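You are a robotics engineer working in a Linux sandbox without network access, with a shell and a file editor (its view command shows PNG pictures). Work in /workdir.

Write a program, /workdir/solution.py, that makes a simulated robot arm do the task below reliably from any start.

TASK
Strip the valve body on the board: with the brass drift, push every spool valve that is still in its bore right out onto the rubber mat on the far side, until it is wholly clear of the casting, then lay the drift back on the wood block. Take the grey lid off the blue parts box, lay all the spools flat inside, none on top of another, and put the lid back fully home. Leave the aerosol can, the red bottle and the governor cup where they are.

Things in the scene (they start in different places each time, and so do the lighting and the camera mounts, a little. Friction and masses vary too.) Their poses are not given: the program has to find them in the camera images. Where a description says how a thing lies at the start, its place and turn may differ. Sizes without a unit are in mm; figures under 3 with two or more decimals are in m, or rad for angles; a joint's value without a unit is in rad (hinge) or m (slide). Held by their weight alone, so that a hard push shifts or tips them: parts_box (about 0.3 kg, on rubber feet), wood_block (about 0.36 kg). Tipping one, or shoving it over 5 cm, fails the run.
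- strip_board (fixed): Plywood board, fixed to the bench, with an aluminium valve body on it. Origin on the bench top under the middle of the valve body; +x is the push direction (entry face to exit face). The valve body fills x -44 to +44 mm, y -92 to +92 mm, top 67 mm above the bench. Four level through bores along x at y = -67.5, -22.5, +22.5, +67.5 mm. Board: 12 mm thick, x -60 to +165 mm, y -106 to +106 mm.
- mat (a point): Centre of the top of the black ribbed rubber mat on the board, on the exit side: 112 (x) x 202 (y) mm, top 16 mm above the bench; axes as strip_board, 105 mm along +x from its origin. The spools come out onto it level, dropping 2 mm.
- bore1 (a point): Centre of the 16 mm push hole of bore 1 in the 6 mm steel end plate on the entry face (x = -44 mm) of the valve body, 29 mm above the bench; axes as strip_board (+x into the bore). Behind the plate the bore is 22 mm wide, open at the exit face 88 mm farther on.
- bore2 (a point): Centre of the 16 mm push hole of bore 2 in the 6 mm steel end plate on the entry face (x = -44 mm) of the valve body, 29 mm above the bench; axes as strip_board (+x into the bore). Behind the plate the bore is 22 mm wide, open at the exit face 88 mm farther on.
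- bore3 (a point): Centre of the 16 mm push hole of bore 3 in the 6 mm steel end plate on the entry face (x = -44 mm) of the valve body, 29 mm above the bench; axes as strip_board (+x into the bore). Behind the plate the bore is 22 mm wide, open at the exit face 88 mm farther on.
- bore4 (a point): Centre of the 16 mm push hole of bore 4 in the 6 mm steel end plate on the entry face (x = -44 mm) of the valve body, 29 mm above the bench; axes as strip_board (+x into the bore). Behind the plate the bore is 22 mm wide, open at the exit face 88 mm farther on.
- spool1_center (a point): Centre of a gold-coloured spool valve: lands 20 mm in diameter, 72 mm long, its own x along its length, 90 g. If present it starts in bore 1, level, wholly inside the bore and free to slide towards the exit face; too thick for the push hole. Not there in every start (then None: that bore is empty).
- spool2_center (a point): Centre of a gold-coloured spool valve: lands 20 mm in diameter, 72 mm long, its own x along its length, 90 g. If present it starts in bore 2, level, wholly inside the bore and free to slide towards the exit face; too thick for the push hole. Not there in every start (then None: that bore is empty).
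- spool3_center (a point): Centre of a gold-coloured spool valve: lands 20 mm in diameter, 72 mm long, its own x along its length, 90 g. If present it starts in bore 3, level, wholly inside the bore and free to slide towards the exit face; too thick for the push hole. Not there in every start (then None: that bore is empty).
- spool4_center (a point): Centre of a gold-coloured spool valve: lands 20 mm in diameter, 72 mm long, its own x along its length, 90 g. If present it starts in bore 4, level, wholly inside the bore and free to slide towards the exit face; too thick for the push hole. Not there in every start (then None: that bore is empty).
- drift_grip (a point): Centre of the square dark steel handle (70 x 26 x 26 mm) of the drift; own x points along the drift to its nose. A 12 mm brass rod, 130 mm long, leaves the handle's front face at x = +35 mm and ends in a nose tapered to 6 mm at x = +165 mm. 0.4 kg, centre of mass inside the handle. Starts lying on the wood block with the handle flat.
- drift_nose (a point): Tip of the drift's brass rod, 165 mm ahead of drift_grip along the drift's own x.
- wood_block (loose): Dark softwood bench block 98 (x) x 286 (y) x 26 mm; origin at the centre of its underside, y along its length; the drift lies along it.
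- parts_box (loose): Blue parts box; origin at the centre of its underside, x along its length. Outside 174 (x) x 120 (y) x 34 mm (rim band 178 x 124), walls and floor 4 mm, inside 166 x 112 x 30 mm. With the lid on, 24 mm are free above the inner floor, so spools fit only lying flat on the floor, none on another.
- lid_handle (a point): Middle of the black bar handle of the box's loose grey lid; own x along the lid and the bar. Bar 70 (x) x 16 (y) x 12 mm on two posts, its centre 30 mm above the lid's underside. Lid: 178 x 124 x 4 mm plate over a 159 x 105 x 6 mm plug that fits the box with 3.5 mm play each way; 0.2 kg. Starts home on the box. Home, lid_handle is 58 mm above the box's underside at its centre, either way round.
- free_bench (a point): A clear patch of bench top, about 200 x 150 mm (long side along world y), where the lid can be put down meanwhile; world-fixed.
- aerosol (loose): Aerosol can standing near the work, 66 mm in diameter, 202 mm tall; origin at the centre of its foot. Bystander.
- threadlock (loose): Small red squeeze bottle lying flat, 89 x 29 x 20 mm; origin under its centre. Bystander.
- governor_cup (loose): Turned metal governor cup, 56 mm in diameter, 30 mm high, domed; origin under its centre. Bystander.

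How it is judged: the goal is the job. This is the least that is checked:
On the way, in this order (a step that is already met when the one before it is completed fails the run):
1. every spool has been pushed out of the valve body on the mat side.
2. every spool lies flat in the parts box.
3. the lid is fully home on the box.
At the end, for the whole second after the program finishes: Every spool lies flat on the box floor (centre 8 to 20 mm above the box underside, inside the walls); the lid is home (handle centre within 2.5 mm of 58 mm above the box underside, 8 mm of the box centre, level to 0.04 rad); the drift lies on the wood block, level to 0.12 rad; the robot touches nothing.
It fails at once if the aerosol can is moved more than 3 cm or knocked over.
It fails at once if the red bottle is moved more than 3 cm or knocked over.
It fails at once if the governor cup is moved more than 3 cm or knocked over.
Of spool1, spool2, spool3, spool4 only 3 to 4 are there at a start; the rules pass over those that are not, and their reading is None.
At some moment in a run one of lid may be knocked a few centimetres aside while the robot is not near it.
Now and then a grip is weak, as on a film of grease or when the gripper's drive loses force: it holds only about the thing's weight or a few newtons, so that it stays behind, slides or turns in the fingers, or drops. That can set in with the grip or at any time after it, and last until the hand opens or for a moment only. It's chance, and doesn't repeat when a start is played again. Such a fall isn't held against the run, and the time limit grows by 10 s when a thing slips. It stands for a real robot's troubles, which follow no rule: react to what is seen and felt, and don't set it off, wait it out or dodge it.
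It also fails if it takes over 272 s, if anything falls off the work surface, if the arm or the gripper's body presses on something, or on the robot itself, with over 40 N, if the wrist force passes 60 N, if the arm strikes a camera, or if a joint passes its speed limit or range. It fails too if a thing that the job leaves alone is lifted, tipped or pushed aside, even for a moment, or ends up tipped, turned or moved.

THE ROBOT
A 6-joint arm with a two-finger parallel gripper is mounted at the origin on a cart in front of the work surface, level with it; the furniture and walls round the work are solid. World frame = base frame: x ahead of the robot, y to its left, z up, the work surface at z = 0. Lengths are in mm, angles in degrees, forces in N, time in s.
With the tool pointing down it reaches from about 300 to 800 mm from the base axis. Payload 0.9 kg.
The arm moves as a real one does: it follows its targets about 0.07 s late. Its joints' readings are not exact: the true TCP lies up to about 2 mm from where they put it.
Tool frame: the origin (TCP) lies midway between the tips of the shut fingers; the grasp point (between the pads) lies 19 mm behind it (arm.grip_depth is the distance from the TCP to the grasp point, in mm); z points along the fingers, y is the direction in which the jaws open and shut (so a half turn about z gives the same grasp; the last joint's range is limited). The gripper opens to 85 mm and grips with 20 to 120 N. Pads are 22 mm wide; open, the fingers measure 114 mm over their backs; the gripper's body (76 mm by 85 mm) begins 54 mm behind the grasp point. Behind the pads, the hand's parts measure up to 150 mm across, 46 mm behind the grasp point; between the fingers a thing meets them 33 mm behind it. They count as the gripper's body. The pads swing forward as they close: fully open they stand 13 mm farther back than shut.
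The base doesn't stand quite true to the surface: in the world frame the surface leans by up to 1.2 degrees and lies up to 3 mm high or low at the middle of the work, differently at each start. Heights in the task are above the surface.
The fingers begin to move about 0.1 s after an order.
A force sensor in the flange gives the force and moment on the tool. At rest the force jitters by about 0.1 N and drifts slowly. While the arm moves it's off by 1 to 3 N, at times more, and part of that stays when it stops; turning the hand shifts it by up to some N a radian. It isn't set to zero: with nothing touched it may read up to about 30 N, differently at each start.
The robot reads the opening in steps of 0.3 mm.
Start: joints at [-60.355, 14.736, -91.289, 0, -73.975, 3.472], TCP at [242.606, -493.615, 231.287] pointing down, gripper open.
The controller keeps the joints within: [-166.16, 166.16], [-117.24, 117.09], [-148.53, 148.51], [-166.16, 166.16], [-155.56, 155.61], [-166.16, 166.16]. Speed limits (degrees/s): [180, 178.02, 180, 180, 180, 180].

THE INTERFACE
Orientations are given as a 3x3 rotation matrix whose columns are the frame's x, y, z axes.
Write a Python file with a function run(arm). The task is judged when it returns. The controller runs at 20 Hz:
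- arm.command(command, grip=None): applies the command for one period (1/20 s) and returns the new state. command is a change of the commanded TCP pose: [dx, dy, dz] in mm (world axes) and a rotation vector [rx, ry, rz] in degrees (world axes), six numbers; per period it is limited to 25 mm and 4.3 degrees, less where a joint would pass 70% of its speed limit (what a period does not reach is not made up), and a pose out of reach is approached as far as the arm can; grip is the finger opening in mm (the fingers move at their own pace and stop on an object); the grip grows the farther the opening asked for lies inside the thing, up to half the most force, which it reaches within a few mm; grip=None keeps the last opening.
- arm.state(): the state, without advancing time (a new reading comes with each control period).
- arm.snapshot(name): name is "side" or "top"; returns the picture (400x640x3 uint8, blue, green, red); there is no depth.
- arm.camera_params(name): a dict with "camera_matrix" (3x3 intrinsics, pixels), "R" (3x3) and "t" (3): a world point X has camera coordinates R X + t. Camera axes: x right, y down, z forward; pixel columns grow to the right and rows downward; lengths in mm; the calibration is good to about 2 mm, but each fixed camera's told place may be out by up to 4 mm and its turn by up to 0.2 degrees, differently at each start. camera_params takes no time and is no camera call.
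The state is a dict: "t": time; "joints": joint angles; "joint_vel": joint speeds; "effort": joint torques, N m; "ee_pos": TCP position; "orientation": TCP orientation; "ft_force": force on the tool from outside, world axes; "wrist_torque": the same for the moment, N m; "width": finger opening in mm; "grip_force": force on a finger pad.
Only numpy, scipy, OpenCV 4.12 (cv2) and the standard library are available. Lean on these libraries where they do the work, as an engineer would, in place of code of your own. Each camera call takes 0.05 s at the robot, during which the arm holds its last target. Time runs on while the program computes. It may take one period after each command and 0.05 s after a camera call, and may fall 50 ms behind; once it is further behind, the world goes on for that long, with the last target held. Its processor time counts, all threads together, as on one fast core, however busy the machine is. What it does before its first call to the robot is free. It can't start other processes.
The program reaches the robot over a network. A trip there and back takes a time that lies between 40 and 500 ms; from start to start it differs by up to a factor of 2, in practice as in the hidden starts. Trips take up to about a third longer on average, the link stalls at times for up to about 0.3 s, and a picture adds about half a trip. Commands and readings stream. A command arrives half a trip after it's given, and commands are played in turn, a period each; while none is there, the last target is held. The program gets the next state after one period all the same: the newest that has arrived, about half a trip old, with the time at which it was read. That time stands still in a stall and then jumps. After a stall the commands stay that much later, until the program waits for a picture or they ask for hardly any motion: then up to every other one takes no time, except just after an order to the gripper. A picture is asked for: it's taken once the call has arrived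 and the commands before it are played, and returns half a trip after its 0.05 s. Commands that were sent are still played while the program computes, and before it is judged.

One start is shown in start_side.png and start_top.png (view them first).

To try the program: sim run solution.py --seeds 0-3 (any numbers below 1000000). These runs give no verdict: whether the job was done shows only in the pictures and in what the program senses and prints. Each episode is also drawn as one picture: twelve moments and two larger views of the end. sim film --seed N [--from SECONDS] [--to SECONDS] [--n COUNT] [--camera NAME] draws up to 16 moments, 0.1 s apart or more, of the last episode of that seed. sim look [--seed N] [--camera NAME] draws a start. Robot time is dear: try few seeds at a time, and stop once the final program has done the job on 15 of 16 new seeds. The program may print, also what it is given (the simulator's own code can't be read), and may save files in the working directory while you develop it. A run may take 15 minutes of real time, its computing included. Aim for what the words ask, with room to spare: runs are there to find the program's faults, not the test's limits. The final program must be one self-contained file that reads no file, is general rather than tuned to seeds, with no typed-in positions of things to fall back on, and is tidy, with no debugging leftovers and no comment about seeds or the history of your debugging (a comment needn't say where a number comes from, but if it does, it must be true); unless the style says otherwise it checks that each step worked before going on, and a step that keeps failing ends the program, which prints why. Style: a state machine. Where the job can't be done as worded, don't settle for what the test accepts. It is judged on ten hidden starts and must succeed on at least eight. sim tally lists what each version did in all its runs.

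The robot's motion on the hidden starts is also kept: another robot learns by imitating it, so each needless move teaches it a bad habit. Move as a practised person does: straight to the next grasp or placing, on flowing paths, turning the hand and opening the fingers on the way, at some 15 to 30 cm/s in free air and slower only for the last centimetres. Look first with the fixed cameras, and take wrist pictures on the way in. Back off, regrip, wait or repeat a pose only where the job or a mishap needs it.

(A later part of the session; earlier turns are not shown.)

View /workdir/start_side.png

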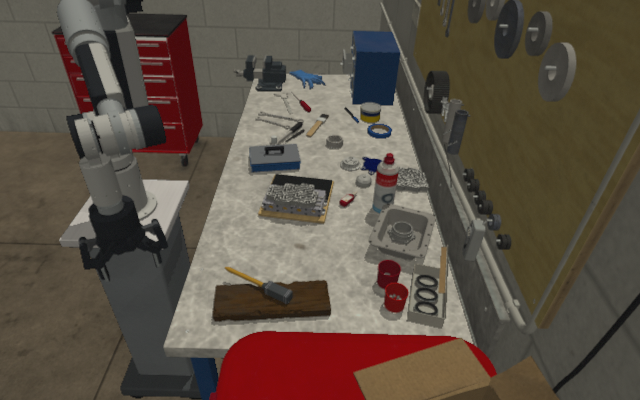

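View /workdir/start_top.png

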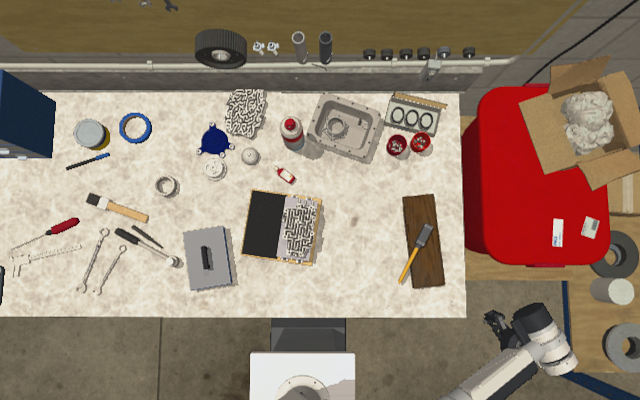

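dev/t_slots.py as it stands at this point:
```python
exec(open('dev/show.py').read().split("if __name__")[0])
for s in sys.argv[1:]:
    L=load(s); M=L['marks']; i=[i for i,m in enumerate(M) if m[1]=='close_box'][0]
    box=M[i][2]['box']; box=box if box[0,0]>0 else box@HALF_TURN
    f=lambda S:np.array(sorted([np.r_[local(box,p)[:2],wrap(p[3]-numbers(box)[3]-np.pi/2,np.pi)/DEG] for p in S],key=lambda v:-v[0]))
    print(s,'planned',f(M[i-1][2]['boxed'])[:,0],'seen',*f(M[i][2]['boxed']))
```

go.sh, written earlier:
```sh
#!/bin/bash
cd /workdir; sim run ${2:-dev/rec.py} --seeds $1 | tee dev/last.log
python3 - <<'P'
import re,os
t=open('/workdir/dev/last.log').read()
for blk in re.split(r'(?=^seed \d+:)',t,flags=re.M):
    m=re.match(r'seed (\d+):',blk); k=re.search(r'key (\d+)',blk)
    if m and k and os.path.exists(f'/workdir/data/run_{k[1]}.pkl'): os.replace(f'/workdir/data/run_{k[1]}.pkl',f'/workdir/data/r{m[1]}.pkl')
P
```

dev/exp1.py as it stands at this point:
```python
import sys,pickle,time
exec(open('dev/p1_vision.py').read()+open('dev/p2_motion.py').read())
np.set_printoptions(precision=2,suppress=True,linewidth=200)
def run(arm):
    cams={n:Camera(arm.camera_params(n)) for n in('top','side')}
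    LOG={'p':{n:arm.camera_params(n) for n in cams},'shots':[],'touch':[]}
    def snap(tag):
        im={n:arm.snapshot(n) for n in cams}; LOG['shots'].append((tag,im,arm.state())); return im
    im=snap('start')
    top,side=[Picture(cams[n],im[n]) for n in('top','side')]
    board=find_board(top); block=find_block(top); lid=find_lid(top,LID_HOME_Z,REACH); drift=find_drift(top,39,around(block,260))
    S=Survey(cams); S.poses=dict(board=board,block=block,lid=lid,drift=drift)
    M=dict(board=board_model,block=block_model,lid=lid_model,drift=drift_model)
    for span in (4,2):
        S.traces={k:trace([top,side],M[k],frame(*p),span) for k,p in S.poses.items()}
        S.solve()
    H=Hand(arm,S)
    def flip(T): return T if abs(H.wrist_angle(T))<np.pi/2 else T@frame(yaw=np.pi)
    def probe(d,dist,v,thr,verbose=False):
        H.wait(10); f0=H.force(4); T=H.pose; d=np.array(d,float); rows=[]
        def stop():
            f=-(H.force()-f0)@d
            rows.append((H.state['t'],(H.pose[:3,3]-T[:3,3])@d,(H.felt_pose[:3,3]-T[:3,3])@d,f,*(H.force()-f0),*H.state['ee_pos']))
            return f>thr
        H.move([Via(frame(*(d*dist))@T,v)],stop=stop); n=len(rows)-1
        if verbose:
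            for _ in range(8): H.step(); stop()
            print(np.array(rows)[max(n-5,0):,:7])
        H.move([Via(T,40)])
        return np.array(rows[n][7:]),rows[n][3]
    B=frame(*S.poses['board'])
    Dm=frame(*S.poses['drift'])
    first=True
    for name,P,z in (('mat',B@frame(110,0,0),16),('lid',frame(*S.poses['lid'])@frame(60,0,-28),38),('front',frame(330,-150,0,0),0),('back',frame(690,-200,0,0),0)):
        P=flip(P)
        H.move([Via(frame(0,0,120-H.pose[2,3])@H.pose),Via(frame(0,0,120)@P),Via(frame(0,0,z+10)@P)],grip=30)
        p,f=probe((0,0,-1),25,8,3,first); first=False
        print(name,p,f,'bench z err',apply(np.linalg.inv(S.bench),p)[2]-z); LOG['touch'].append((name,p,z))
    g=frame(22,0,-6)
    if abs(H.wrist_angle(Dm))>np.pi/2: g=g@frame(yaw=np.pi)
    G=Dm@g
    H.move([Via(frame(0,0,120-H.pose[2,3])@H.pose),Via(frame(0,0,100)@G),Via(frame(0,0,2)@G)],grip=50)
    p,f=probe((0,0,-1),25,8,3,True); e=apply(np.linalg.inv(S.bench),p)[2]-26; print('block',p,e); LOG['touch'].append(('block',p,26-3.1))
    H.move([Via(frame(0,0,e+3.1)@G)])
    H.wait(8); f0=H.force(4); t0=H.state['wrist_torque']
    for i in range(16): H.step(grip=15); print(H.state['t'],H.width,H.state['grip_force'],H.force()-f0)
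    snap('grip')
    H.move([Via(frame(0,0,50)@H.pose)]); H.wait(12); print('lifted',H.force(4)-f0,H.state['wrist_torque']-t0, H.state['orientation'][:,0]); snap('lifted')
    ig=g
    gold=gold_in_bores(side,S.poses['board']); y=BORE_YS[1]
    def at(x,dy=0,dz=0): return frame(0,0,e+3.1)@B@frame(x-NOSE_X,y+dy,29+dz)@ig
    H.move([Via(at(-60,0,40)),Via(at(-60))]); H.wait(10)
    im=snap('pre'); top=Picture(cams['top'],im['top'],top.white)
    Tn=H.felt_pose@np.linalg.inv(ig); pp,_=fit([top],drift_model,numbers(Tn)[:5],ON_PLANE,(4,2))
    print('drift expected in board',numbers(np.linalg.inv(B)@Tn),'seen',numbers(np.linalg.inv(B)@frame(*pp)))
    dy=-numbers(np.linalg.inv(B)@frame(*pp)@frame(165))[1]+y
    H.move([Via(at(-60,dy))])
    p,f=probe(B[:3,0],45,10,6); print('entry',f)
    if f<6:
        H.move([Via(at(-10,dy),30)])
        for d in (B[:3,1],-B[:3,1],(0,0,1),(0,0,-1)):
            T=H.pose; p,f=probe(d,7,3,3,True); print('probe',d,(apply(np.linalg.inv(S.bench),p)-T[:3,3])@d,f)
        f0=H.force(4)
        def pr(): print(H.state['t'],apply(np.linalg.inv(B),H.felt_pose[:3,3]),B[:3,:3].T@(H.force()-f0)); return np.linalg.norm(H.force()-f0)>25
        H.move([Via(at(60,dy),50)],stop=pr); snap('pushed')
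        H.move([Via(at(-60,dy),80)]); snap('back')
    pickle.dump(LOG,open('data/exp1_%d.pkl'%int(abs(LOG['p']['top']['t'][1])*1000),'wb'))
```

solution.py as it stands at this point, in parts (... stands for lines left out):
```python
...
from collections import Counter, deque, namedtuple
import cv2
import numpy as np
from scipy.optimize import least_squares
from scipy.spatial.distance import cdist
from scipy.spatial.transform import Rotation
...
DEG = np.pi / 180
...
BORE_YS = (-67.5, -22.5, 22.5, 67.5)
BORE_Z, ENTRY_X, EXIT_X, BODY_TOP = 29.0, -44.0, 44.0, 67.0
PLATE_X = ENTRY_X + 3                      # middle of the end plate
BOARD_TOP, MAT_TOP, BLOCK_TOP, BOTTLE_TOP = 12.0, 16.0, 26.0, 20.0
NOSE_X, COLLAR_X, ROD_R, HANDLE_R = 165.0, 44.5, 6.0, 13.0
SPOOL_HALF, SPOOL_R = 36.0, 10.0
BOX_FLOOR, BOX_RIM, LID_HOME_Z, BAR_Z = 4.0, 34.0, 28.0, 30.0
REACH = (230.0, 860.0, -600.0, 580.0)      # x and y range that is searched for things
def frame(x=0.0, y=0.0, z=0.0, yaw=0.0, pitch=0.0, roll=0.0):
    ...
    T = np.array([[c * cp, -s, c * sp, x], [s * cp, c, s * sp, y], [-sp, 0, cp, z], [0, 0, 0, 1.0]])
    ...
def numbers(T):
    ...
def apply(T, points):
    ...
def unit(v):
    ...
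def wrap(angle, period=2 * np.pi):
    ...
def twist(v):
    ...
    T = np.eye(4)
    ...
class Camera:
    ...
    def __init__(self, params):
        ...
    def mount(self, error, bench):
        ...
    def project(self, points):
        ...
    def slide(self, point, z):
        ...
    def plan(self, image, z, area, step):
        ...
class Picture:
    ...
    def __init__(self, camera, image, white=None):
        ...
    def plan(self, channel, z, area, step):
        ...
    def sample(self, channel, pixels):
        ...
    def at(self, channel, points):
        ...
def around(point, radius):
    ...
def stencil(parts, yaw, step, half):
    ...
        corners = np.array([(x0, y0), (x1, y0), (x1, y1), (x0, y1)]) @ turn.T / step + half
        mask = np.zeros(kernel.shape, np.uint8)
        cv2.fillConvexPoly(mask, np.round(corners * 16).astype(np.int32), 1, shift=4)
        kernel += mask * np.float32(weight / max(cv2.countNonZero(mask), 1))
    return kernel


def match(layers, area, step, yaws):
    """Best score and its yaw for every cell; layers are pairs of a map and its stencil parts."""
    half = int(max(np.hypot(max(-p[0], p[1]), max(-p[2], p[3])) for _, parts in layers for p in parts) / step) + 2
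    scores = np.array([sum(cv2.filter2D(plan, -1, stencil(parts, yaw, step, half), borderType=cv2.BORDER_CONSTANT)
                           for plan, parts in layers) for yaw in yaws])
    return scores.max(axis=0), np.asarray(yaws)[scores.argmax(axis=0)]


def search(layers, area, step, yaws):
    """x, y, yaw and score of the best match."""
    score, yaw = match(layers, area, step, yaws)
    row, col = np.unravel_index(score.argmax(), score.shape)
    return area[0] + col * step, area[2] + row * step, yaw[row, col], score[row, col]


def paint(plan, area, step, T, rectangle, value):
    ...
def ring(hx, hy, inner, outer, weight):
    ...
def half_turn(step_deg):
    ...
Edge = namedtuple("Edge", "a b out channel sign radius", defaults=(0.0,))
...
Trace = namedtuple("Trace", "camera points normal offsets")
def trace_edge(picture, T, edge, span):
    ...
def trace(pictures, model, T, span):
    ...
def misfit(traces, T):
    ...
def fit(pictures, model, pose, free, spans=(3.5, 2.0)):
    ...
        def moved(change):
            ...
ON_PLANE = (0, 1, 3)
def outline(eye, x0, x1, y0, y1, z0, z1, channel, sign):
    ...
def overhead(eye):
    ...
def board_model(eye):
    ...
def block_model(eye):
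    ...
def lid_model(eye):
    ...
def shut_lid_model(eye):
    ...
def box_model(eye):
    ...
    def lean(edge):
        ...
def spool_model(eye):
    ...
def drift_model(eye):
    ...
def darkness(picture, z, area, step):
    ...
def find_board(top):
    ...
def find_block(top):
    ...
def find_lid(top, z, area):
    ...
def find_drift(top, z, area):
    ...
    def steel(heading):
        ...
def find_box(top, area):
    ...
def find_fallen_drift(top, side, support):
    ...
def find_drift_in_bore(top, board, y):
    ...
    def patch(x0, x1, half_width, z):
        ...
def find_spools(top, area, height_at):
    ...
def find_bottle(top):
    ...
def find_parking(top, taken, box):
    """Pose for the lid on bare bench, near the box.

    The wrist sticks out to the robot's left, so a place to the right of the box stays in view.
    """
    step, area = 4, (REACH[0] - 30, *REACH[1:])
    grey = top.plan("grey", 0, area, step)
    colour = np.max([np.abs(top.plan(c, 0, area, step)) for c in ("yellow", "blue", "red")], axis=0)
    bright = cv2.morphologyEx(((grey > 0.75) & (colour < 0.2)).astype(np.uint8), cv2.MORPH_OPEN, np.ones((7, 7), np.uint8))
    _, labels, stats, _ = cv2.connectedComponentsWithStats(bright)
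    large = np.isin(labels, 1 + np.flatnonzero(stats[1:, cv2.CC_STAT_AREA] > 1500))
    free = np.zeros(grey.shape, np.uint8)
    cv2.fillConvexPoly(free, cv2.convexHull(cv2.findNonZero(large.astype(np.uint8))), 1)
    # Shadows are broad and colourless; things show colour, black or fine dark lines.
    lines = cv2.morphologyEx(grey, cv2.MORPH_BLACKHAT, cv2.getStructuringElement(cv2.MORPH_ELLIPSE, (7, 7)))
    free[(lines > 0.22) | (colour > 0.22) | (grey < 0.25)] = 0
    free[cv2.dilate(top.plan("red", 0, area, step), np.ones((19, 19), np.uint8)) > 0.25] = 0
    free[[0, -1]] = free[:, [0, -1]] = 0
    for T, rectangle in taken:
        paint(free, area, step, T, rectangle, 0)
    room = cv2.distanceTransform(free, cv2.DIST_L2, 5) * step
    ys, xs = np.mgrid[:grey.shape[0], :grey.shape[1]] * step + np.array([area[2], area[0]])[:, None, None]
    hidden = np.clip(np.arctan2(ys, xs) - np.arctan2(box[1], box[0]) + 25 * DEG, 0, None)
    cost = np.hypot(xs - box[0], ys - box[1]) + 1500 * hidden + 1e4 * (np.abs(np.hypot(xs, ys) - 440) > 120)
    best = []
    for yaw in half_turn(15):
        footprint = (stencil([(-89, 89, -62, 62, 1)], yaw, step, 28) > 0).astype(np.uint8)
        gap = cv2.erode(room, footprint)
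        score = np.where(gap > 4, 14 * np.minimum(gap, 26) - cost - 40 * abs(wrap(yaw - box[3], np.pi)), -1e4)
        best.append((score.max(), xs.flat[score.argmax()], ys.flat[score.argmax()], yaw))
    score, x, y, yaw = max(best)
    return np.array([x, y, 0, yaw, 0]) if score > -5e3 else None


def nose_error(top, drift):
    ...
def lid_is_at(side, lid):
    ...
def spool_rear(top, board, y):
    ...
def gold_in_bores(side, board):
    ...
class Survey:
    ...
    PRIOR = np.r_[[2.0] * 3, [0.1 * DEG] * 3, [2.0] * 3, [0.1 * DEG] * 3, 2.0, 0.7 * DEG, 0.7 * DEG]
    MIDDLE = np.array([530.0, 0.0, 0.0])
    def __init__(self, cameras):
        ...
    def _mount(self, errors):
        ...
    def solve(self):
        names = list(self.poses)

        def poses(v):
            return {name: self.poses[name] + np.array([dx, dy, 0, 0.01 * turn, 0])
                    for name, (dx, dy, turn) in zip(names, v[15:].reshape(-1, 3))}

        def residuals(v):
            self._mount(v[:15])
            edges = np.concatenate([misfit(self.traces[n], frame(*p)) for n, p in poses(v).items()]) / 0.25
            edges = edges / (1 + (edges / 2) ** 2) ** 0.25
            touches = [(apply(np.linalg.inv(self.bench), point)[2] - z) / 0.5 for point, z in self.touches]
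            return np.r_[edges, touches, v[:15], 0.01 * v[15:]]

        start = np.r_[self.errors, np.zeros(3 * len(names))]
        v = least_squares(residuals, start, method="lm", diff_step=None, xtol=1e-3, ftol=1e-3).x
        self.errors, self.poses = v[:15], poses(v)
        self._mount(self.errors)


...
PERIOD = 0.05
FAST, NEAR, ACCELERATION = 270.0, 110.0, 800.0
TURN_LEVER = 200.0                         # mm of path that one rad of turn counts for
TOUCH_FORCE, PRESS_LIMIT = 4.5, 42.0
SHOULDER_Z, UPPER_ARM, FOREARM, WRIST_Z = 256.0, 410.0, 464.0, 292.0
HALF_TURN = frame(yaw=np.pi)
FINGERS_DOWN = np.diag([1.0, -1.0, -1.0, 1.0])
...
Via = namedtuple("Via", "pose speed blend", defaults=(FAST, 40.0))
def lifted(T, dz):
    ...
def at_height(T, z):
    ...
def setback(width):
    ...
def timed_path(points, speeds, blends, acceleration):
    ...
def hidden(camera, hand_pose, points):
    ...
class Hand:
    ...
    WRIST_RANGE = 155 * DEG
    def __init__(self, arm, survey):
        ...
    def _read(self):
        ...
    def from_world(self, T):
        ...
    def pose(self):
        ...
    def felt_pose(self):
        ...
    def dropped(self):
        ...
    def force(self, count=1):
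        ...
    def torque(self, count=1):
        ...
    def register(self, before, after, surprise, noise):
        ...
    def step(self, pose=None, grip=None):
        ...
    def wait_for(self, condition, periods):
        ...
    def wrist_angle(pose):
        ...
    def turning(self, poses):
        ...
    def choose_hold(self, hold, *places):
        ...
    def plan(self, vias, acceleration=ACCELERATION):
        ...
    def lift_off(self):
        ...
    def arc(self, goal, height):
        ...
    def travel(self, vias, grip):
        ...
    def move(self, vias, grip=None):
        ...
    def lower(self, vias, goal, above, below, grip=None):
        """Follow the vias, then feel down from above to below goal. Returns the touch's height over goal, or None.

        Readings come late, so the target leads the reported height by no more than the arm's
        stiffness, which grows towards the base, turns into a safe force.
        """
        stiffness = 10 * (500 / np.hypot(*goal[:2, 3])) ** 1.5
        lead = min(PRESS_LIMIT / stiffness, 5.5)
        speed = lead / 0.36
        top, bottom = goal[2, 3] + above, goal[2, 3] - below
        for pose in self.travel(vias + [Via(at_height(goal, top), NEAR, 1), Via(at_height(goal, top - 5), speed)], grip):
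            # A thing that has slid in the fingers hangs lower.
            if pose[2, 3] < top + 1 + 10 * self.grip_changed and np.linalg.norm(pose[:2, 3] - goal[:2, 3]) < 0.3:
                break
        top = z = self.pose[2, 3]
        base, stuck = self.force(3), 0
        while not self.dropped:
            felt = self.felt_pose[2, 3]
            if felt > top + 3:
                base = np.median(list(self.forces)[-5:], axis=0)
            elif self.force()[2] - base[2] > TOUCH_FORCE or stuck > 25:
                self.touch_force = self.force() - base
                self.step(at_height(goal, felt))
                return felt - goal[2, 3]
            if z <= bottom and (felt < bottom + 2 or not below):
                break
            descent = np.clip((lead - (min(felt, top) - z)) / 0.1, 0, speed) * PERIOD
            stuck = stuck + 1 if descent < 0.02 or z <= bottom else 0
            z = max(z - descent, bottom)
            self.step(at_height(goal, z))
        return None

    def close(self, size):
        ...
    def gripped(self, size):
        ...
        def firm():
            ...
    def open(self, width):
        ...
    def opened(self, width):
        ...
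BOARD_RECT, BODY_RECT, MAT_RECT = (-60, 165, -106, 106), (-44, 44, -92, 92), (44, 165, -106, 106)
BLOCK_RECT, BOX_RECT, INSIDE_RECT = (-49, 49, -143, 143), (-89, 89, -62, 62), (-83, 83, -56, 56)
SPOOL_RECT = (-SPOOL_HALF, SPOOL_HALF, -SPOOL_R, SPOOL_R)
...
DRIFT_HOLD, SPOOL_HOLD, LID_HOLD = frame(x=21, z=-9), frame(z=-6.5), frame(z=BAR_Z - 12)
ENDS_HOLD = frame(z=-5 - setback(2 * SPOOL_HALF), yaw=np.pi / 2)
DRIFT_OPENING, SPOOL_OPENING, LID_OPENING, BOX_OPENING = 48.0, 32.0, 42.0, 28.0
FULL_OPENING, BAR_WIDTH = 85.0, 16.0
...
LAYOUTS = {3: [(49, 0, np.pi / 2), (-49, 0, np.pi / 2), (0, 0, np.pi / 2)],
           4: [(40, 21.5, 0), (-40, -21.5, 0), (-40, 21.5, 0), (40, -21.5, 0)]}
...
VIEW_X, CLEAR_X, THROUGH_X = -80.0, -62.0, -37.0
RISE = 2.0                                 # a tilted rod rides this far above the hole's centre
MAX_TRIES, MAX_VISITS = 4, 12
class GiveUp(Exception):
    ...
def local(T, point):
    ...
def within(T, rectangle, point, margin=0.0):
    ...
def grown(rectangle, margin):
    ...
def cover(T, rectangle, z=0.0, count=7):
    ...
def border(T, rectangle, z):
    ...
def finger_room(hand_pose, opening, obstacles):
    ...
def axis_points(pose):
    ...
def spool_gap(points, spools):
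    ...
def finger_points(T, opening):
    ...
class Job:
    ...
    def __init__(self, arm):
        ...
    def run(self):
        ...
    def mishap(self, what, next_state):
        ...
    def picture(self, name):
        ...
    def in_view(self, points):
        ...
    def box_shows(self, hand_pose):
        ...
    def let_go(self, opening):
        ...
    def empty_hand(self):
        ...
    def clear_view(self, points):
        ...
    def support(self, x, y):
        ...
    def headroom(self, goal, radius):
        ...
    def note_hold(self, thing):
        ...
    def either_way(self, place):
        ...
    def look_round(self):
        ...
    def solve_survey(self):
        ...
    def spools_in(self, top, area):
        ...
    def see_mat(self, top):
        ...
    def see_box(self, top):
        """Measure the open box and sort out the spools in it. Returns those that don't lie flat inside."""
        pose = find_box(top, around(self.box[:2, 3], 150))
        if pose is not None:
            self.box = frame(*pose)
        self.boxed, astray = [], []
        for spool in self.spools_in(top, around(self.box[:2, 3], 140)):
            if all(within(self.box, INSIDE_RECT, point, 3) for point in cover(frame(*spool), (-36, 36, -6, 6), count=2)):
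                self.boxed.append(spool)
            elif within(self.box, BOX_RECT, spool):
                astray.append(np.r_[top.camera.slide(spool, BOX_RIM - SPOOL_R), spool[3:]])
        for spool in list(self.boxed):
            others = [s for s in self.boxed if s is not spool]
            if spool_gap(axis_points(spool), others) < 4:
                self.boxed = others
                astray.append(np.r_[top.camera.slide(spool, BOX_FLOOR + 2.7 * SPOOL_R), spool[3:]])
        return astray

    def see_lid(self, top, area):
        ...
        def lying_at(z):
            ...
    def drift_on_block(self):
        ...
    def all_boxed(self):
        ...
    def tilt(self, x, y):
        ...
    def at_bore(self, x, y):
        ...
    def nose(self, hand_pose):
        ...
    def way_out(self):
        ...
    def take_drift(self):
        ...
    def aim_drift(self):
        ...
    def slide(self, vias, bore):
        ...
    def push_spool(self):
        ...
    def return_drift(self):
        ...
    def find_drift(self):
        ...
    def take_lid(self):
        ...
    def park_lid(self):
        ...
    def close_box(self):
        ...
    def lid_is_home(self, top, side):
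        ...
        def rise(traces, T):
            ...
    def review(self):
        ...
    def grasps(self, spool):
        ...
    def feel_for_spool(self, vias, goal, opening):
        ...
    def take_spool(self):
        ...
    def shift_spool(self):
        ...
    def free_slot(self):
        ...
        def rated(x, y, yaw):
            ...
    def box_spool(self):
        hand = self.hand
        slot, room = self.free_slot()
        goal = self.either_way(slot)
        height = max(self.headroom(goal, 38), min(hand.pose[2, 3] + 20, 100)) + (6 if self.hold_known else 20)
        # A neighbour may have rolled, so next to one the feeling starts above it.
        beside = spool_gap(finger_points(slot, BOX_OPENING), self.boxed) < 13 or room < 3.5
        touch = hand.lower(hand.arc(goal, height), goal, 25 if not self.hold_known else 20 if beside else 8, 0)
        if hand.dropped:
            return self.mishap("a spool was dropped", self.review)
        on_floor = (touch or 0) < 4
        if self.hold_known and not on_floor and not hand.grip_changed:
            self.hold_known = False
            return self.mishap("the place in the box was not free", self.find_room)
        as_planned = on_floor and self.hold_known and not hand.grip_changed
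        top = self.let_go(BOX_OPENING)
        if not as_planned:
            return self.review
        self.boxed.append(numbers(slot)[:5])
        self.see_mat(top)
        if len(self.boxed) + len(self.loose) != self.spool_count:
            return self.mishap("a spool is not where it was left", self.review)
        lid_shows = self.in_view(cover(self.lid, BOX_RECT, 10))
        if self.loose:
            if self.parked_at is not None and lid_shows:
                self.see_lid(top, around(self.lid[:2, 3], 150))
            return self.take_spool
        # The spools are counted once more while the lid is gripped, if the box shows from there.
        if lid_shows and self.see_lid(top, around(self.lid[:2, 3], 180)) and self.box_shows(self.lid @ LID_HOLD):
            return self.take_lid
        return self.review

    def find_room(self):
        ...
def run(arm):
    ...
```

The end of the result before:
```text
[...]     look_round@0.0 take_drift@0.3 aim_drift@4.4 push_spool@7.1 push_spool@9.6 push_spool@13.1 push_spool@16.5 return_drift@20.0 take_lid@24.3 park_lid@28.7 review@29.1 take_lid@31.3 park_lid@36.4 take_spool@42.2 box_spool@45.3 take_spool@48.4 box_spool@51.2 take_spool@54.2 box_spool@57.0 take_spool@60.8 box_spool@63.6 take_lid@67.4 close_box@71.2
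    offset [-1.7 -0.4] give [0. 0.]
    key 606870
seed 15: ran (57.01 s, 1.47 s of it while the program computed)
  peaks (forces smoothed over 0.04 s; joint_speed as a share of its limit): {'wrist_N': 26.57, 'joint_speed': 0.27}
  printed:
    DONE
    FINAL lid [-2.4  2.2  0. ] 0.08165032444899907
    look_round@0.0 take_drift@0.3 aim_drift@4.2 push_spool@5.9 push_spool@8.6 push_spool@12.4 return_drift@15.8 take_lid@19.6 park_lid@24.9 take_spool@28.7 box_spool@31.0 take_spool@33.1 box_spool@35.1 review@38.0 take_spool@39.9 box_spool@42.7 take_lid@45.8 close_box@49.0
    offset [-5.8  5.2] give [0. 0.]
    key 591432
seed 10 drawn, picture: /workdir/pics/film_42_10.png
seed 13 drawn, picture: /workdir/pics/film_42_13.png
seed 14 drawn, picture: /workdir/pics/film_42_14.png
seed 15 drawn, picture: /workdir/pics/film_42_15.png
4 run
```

```bash
cd /workdir && python3 dev/show.py 13 30 66; python3 dev/t_slots.py 10 13 14 15; cp pics/a.png pics/c.png; python3 dev/show.py 15 0 60
```

View /workdir/pics/c.png

View /workdir/pics/a.png

```text
10 planned [ 42.7  37.4 -38.4 -42.2] seen [ 42.7 -18.7 -90. ] [37.4 24.6 89.8] [-38.3 -18.4  89.8] [-42.   17.7 -87.4]
13 planned [ 42.3  40.  -40.  -40.3] seen [ 42.3  22.  -89.9] [ 41.1 -21.6 -90. ] [-40.3  21.6  89.9] [-40.3 -21.4 -89.9]
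14 planned [ 40.  40. -40. -40.] seen [ 40.1  19.9 -89.8] [ 39.7 -23.  -89.8] [-41.9 -23.4 -90. ] [-42.3  19.6 -89.6]
15 planned [ 52.9  -0.  -44.9] seen [52.8  0.6  0.1] [ 4.2  1.2 -0.2] [-44.9   0.9  -0.4]
```

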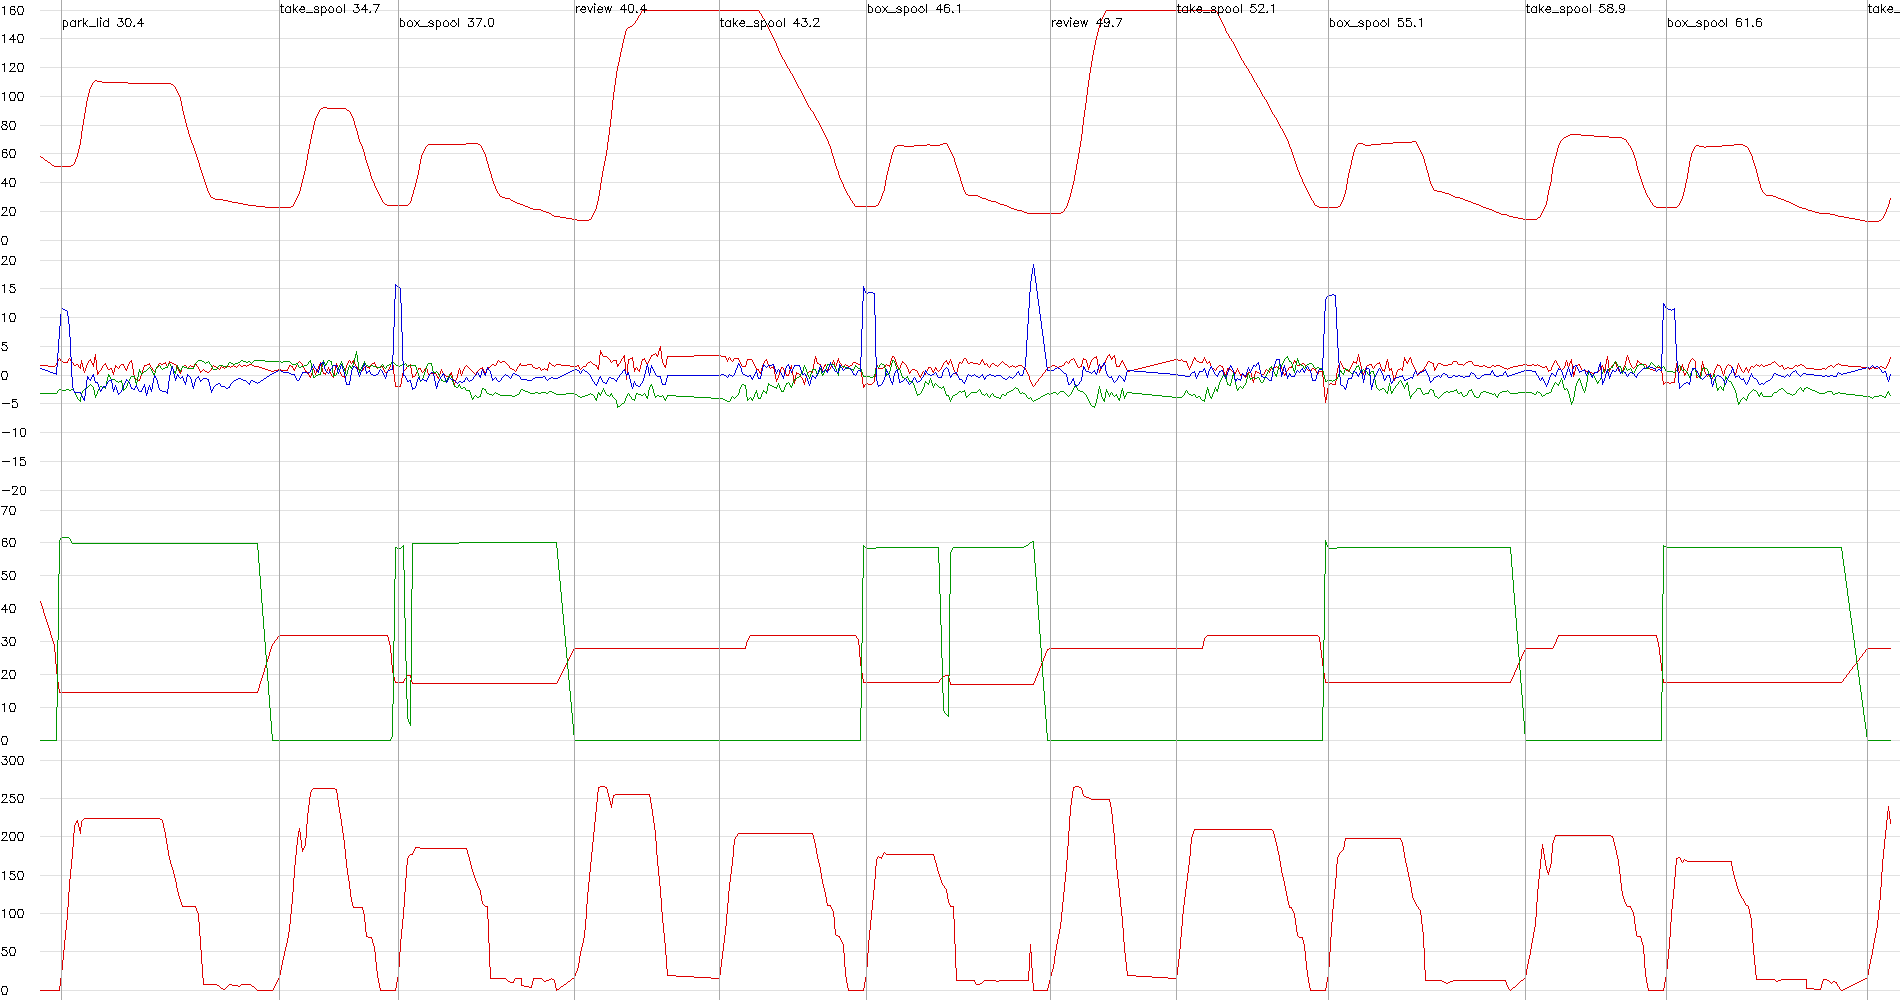

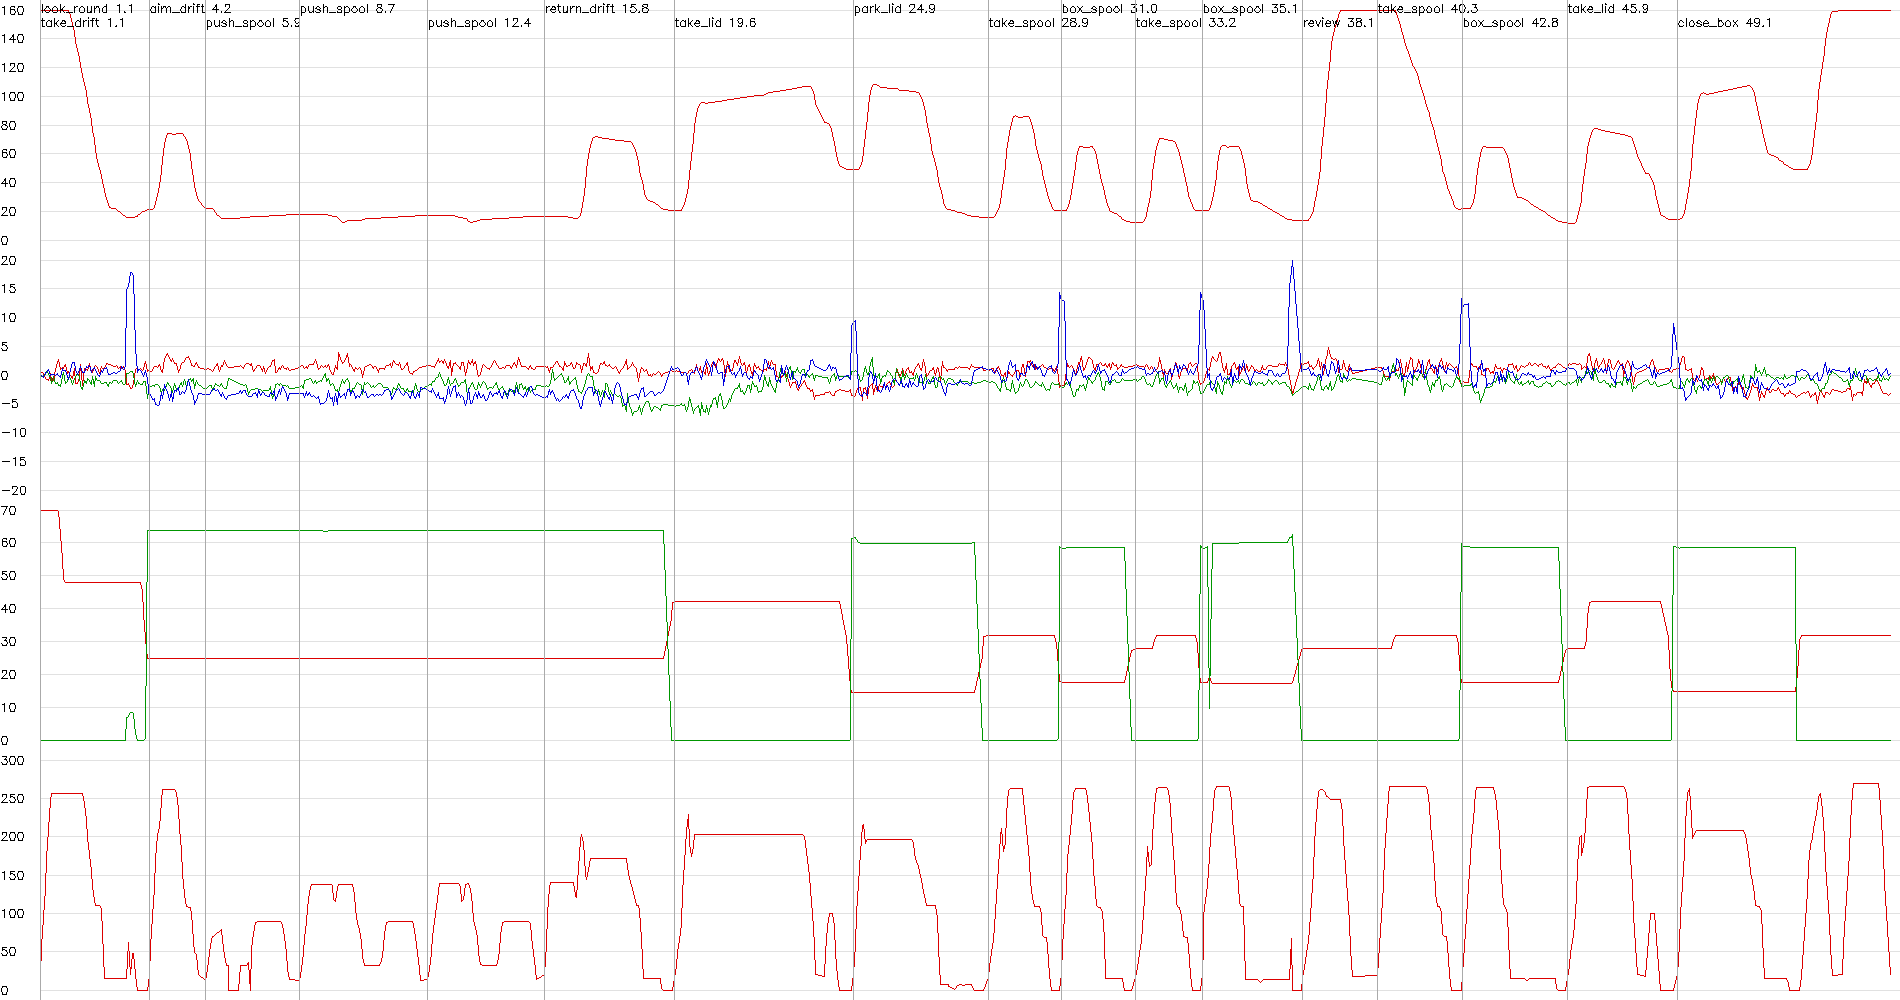

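```bash
cd /workdir && python3 - <<'P'
def sub(path,a,b):
    s=open(path).read(); assert s.count(a)==1,(a,s.count(a)); open(path,'w').write(s.replace(a,b))
V,M,J='dev/p1_vision.py','dev/p2_motion.py','dev/p3_job.py'
sub(J,'''        on_floor = (touch or 0) < 4
        if self.hold_known and not on_floor and not hand.grip_changed:
            self.hold_known = False
            return self.mishap("the place in the box was not free", self.find_room)
        as_planned = on_floor and self.hold_known and not hand.grip_changed
        top = self.let_go(BOX_OPENING)
        if not as_planned:
            return self.review
''','''        on_floor = (touch or 0) < (10 if hand.grip_changed else 7)
        if self.hold_known and not on_floor and not hand.grip_changed:
            self.hold_known = False
            return self.mishap("the place in the box was not free", self.find_room)
        top = self.let_go(BOX_OPENING)
        if not (on_floor and self.hold_known):
            return self.review
''')
sub(J,"self.boxed) < 13 or room","self.boxed) < 21 or room")
sub(V,'''    bright = cv2.morphologyEx(((grey > 0.75) & (colour < 0.2)).astype(np.uint8), cv2.MORPH_OPEN, np.ones((7, 7), np.uint8))
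''','''    bright = ((grey > 0.75) & (colour < 0.2)).astype(np.uint8)
    bright = cv2.morphologyEx(bright, cv2.MORPH_OPEN, np.ones((7, 7), np.uint8))
''')
sub(M,'''        for pose in self.travel(vias + [Via(at_height(goal, top), NEAR, 1), Via(at_height(goal, top - 5), speed)], grip):
''','''        vias = vias + [Via(at_height(goal, top), NEAR, 1), Via(at_height(goal, top - 5), speed)]
        for pose in self.travel(vias, grip):
''')
sub(J,'''            if all(within(self.box, INSIDE_RECT, point, 3) for point in cover(frame(*spool), (-36, 36, -6, 6), count=2)):
''','''            corners = cover(frame(*spool), (-SPOOL_HALF, SPOOL_HALF, -6, 6), count=2)
            if all(within(self.box, INSIDE_RECT, corner, 3) for corner in corners):
''')
sub(V,'''def match(layers, area, step, yaws):
    """Best score and its yaw for every cell; layers are pairs of a map and its stencil parts."""
''','''def search(layers, area, step, yaws):
    """x, y, yaw and score of the best match; layers are pairs of a map and its stencil parts."""
''')
sub(V,'''    return scores.max(axis=0), np.asarray(yaws)[scores.argmax(axis=0)]


def search(layers, area, step, yaws):
    """x, y, yaw and score of the best match."""
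    score, yaw = match(layers, area, step, yaws)
    row, col = np.unravel_index(score.argmax(), score.shape)
    return area[0] + col * step, area[2] + row * step, yaw[row, col], score[row, col]
''','''    turn, row, col = np.unravel_index(scores.argmax(), scores.shape)
    return area[0] + col * step, area[2] + row * step, yaws[turn], scores.max()
''')
sub(V,'method="lm", diff_step=None, ','method="lm", ')
P
cat dev/p1_vision.py dev/p2_motion.py dev/p3_job.py > solution.py; echo '{}' > dev/faults.txt
cat > dev/rec_rim.py <<'P'
def HOOK(job,r):
    orig=job.close_box; ew=job.either_way; st={'n':0}
    err=[(6.5,0),(0,-6.5),(5.5,5.5)][int(abs(r.a.camera_params('top')['t'][1])*1000)%3]
    def close_box():
        st['n']+=1
        if st['n']==1:
            job.either_way=lambda p: ew(p@frame(*err)); print('err',err)
        low=job.hand.lower
        def lower(*a,**k):
            t=low(*a,**k); print('touch',t,local(job.box,a[1][:2,3]),job.hand.touch_force); return t
        job.hand.lower=lower
        try: return orig()
        finally: job.either_way=ew; job.hand.lower=low
    job.close_box=close_box
exec(open('/workdir/dev/rec.py').read())
P
python3 -c "print(592197%3,581233%3,606870%3,591432%3,592467%3,600325%3,596164%3,606470%3)"; dev/go.sh 11,13,15 dev/rec_rim.py
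```

```text
0 1 0 0 0 1 1 2
seed 11: ran (1.3 s)
  peaks (forces smoothed over 0.04 s; joint_speed as a share of its limit): {'wrist_N': 0.02, 'joint_speed': 0.0}
  printed:
    Traceback (most recent call last):
      File "<string>", line 27, in run
    AttributeError: Can't get local object 'HOOK.<locals>.close_box'
    
    look_round@0.0
    offset [0. 0.] give [0. 0.]
    key 606470
seed 13: ran (1.3 s)
  peaks (forces smoothed over 0.04 s; joint_speed as a share of its limit): {'wrist_N': 0.02, 'joint_speed': 0.0}
  printed:
    Traceback (most recent call last):
      File "<string>", line 27, in run
    AttributeError: Can't get local object 'HOOK.<locals>.close_box'
    
    look_round@0.0
    offset [0. 0.] give [0. 0.]
    key 581233
seed 15: ran (1.3 s)
  peaks (forces smoothed over 0.04 s; joint_speed as a share of its limit): {'wrist_N': 0.02, 'joint_speed': 0.0}
  printed:
    Traceback (most recent call last):
      File "<string>", line 27, in run
    AttributeError: Can't get local object 'HOOK.<locals>.close_box'
    
    look_round@0.0
    offset [0. 0.] give [0. 0.]
    key 591432
3 run
```

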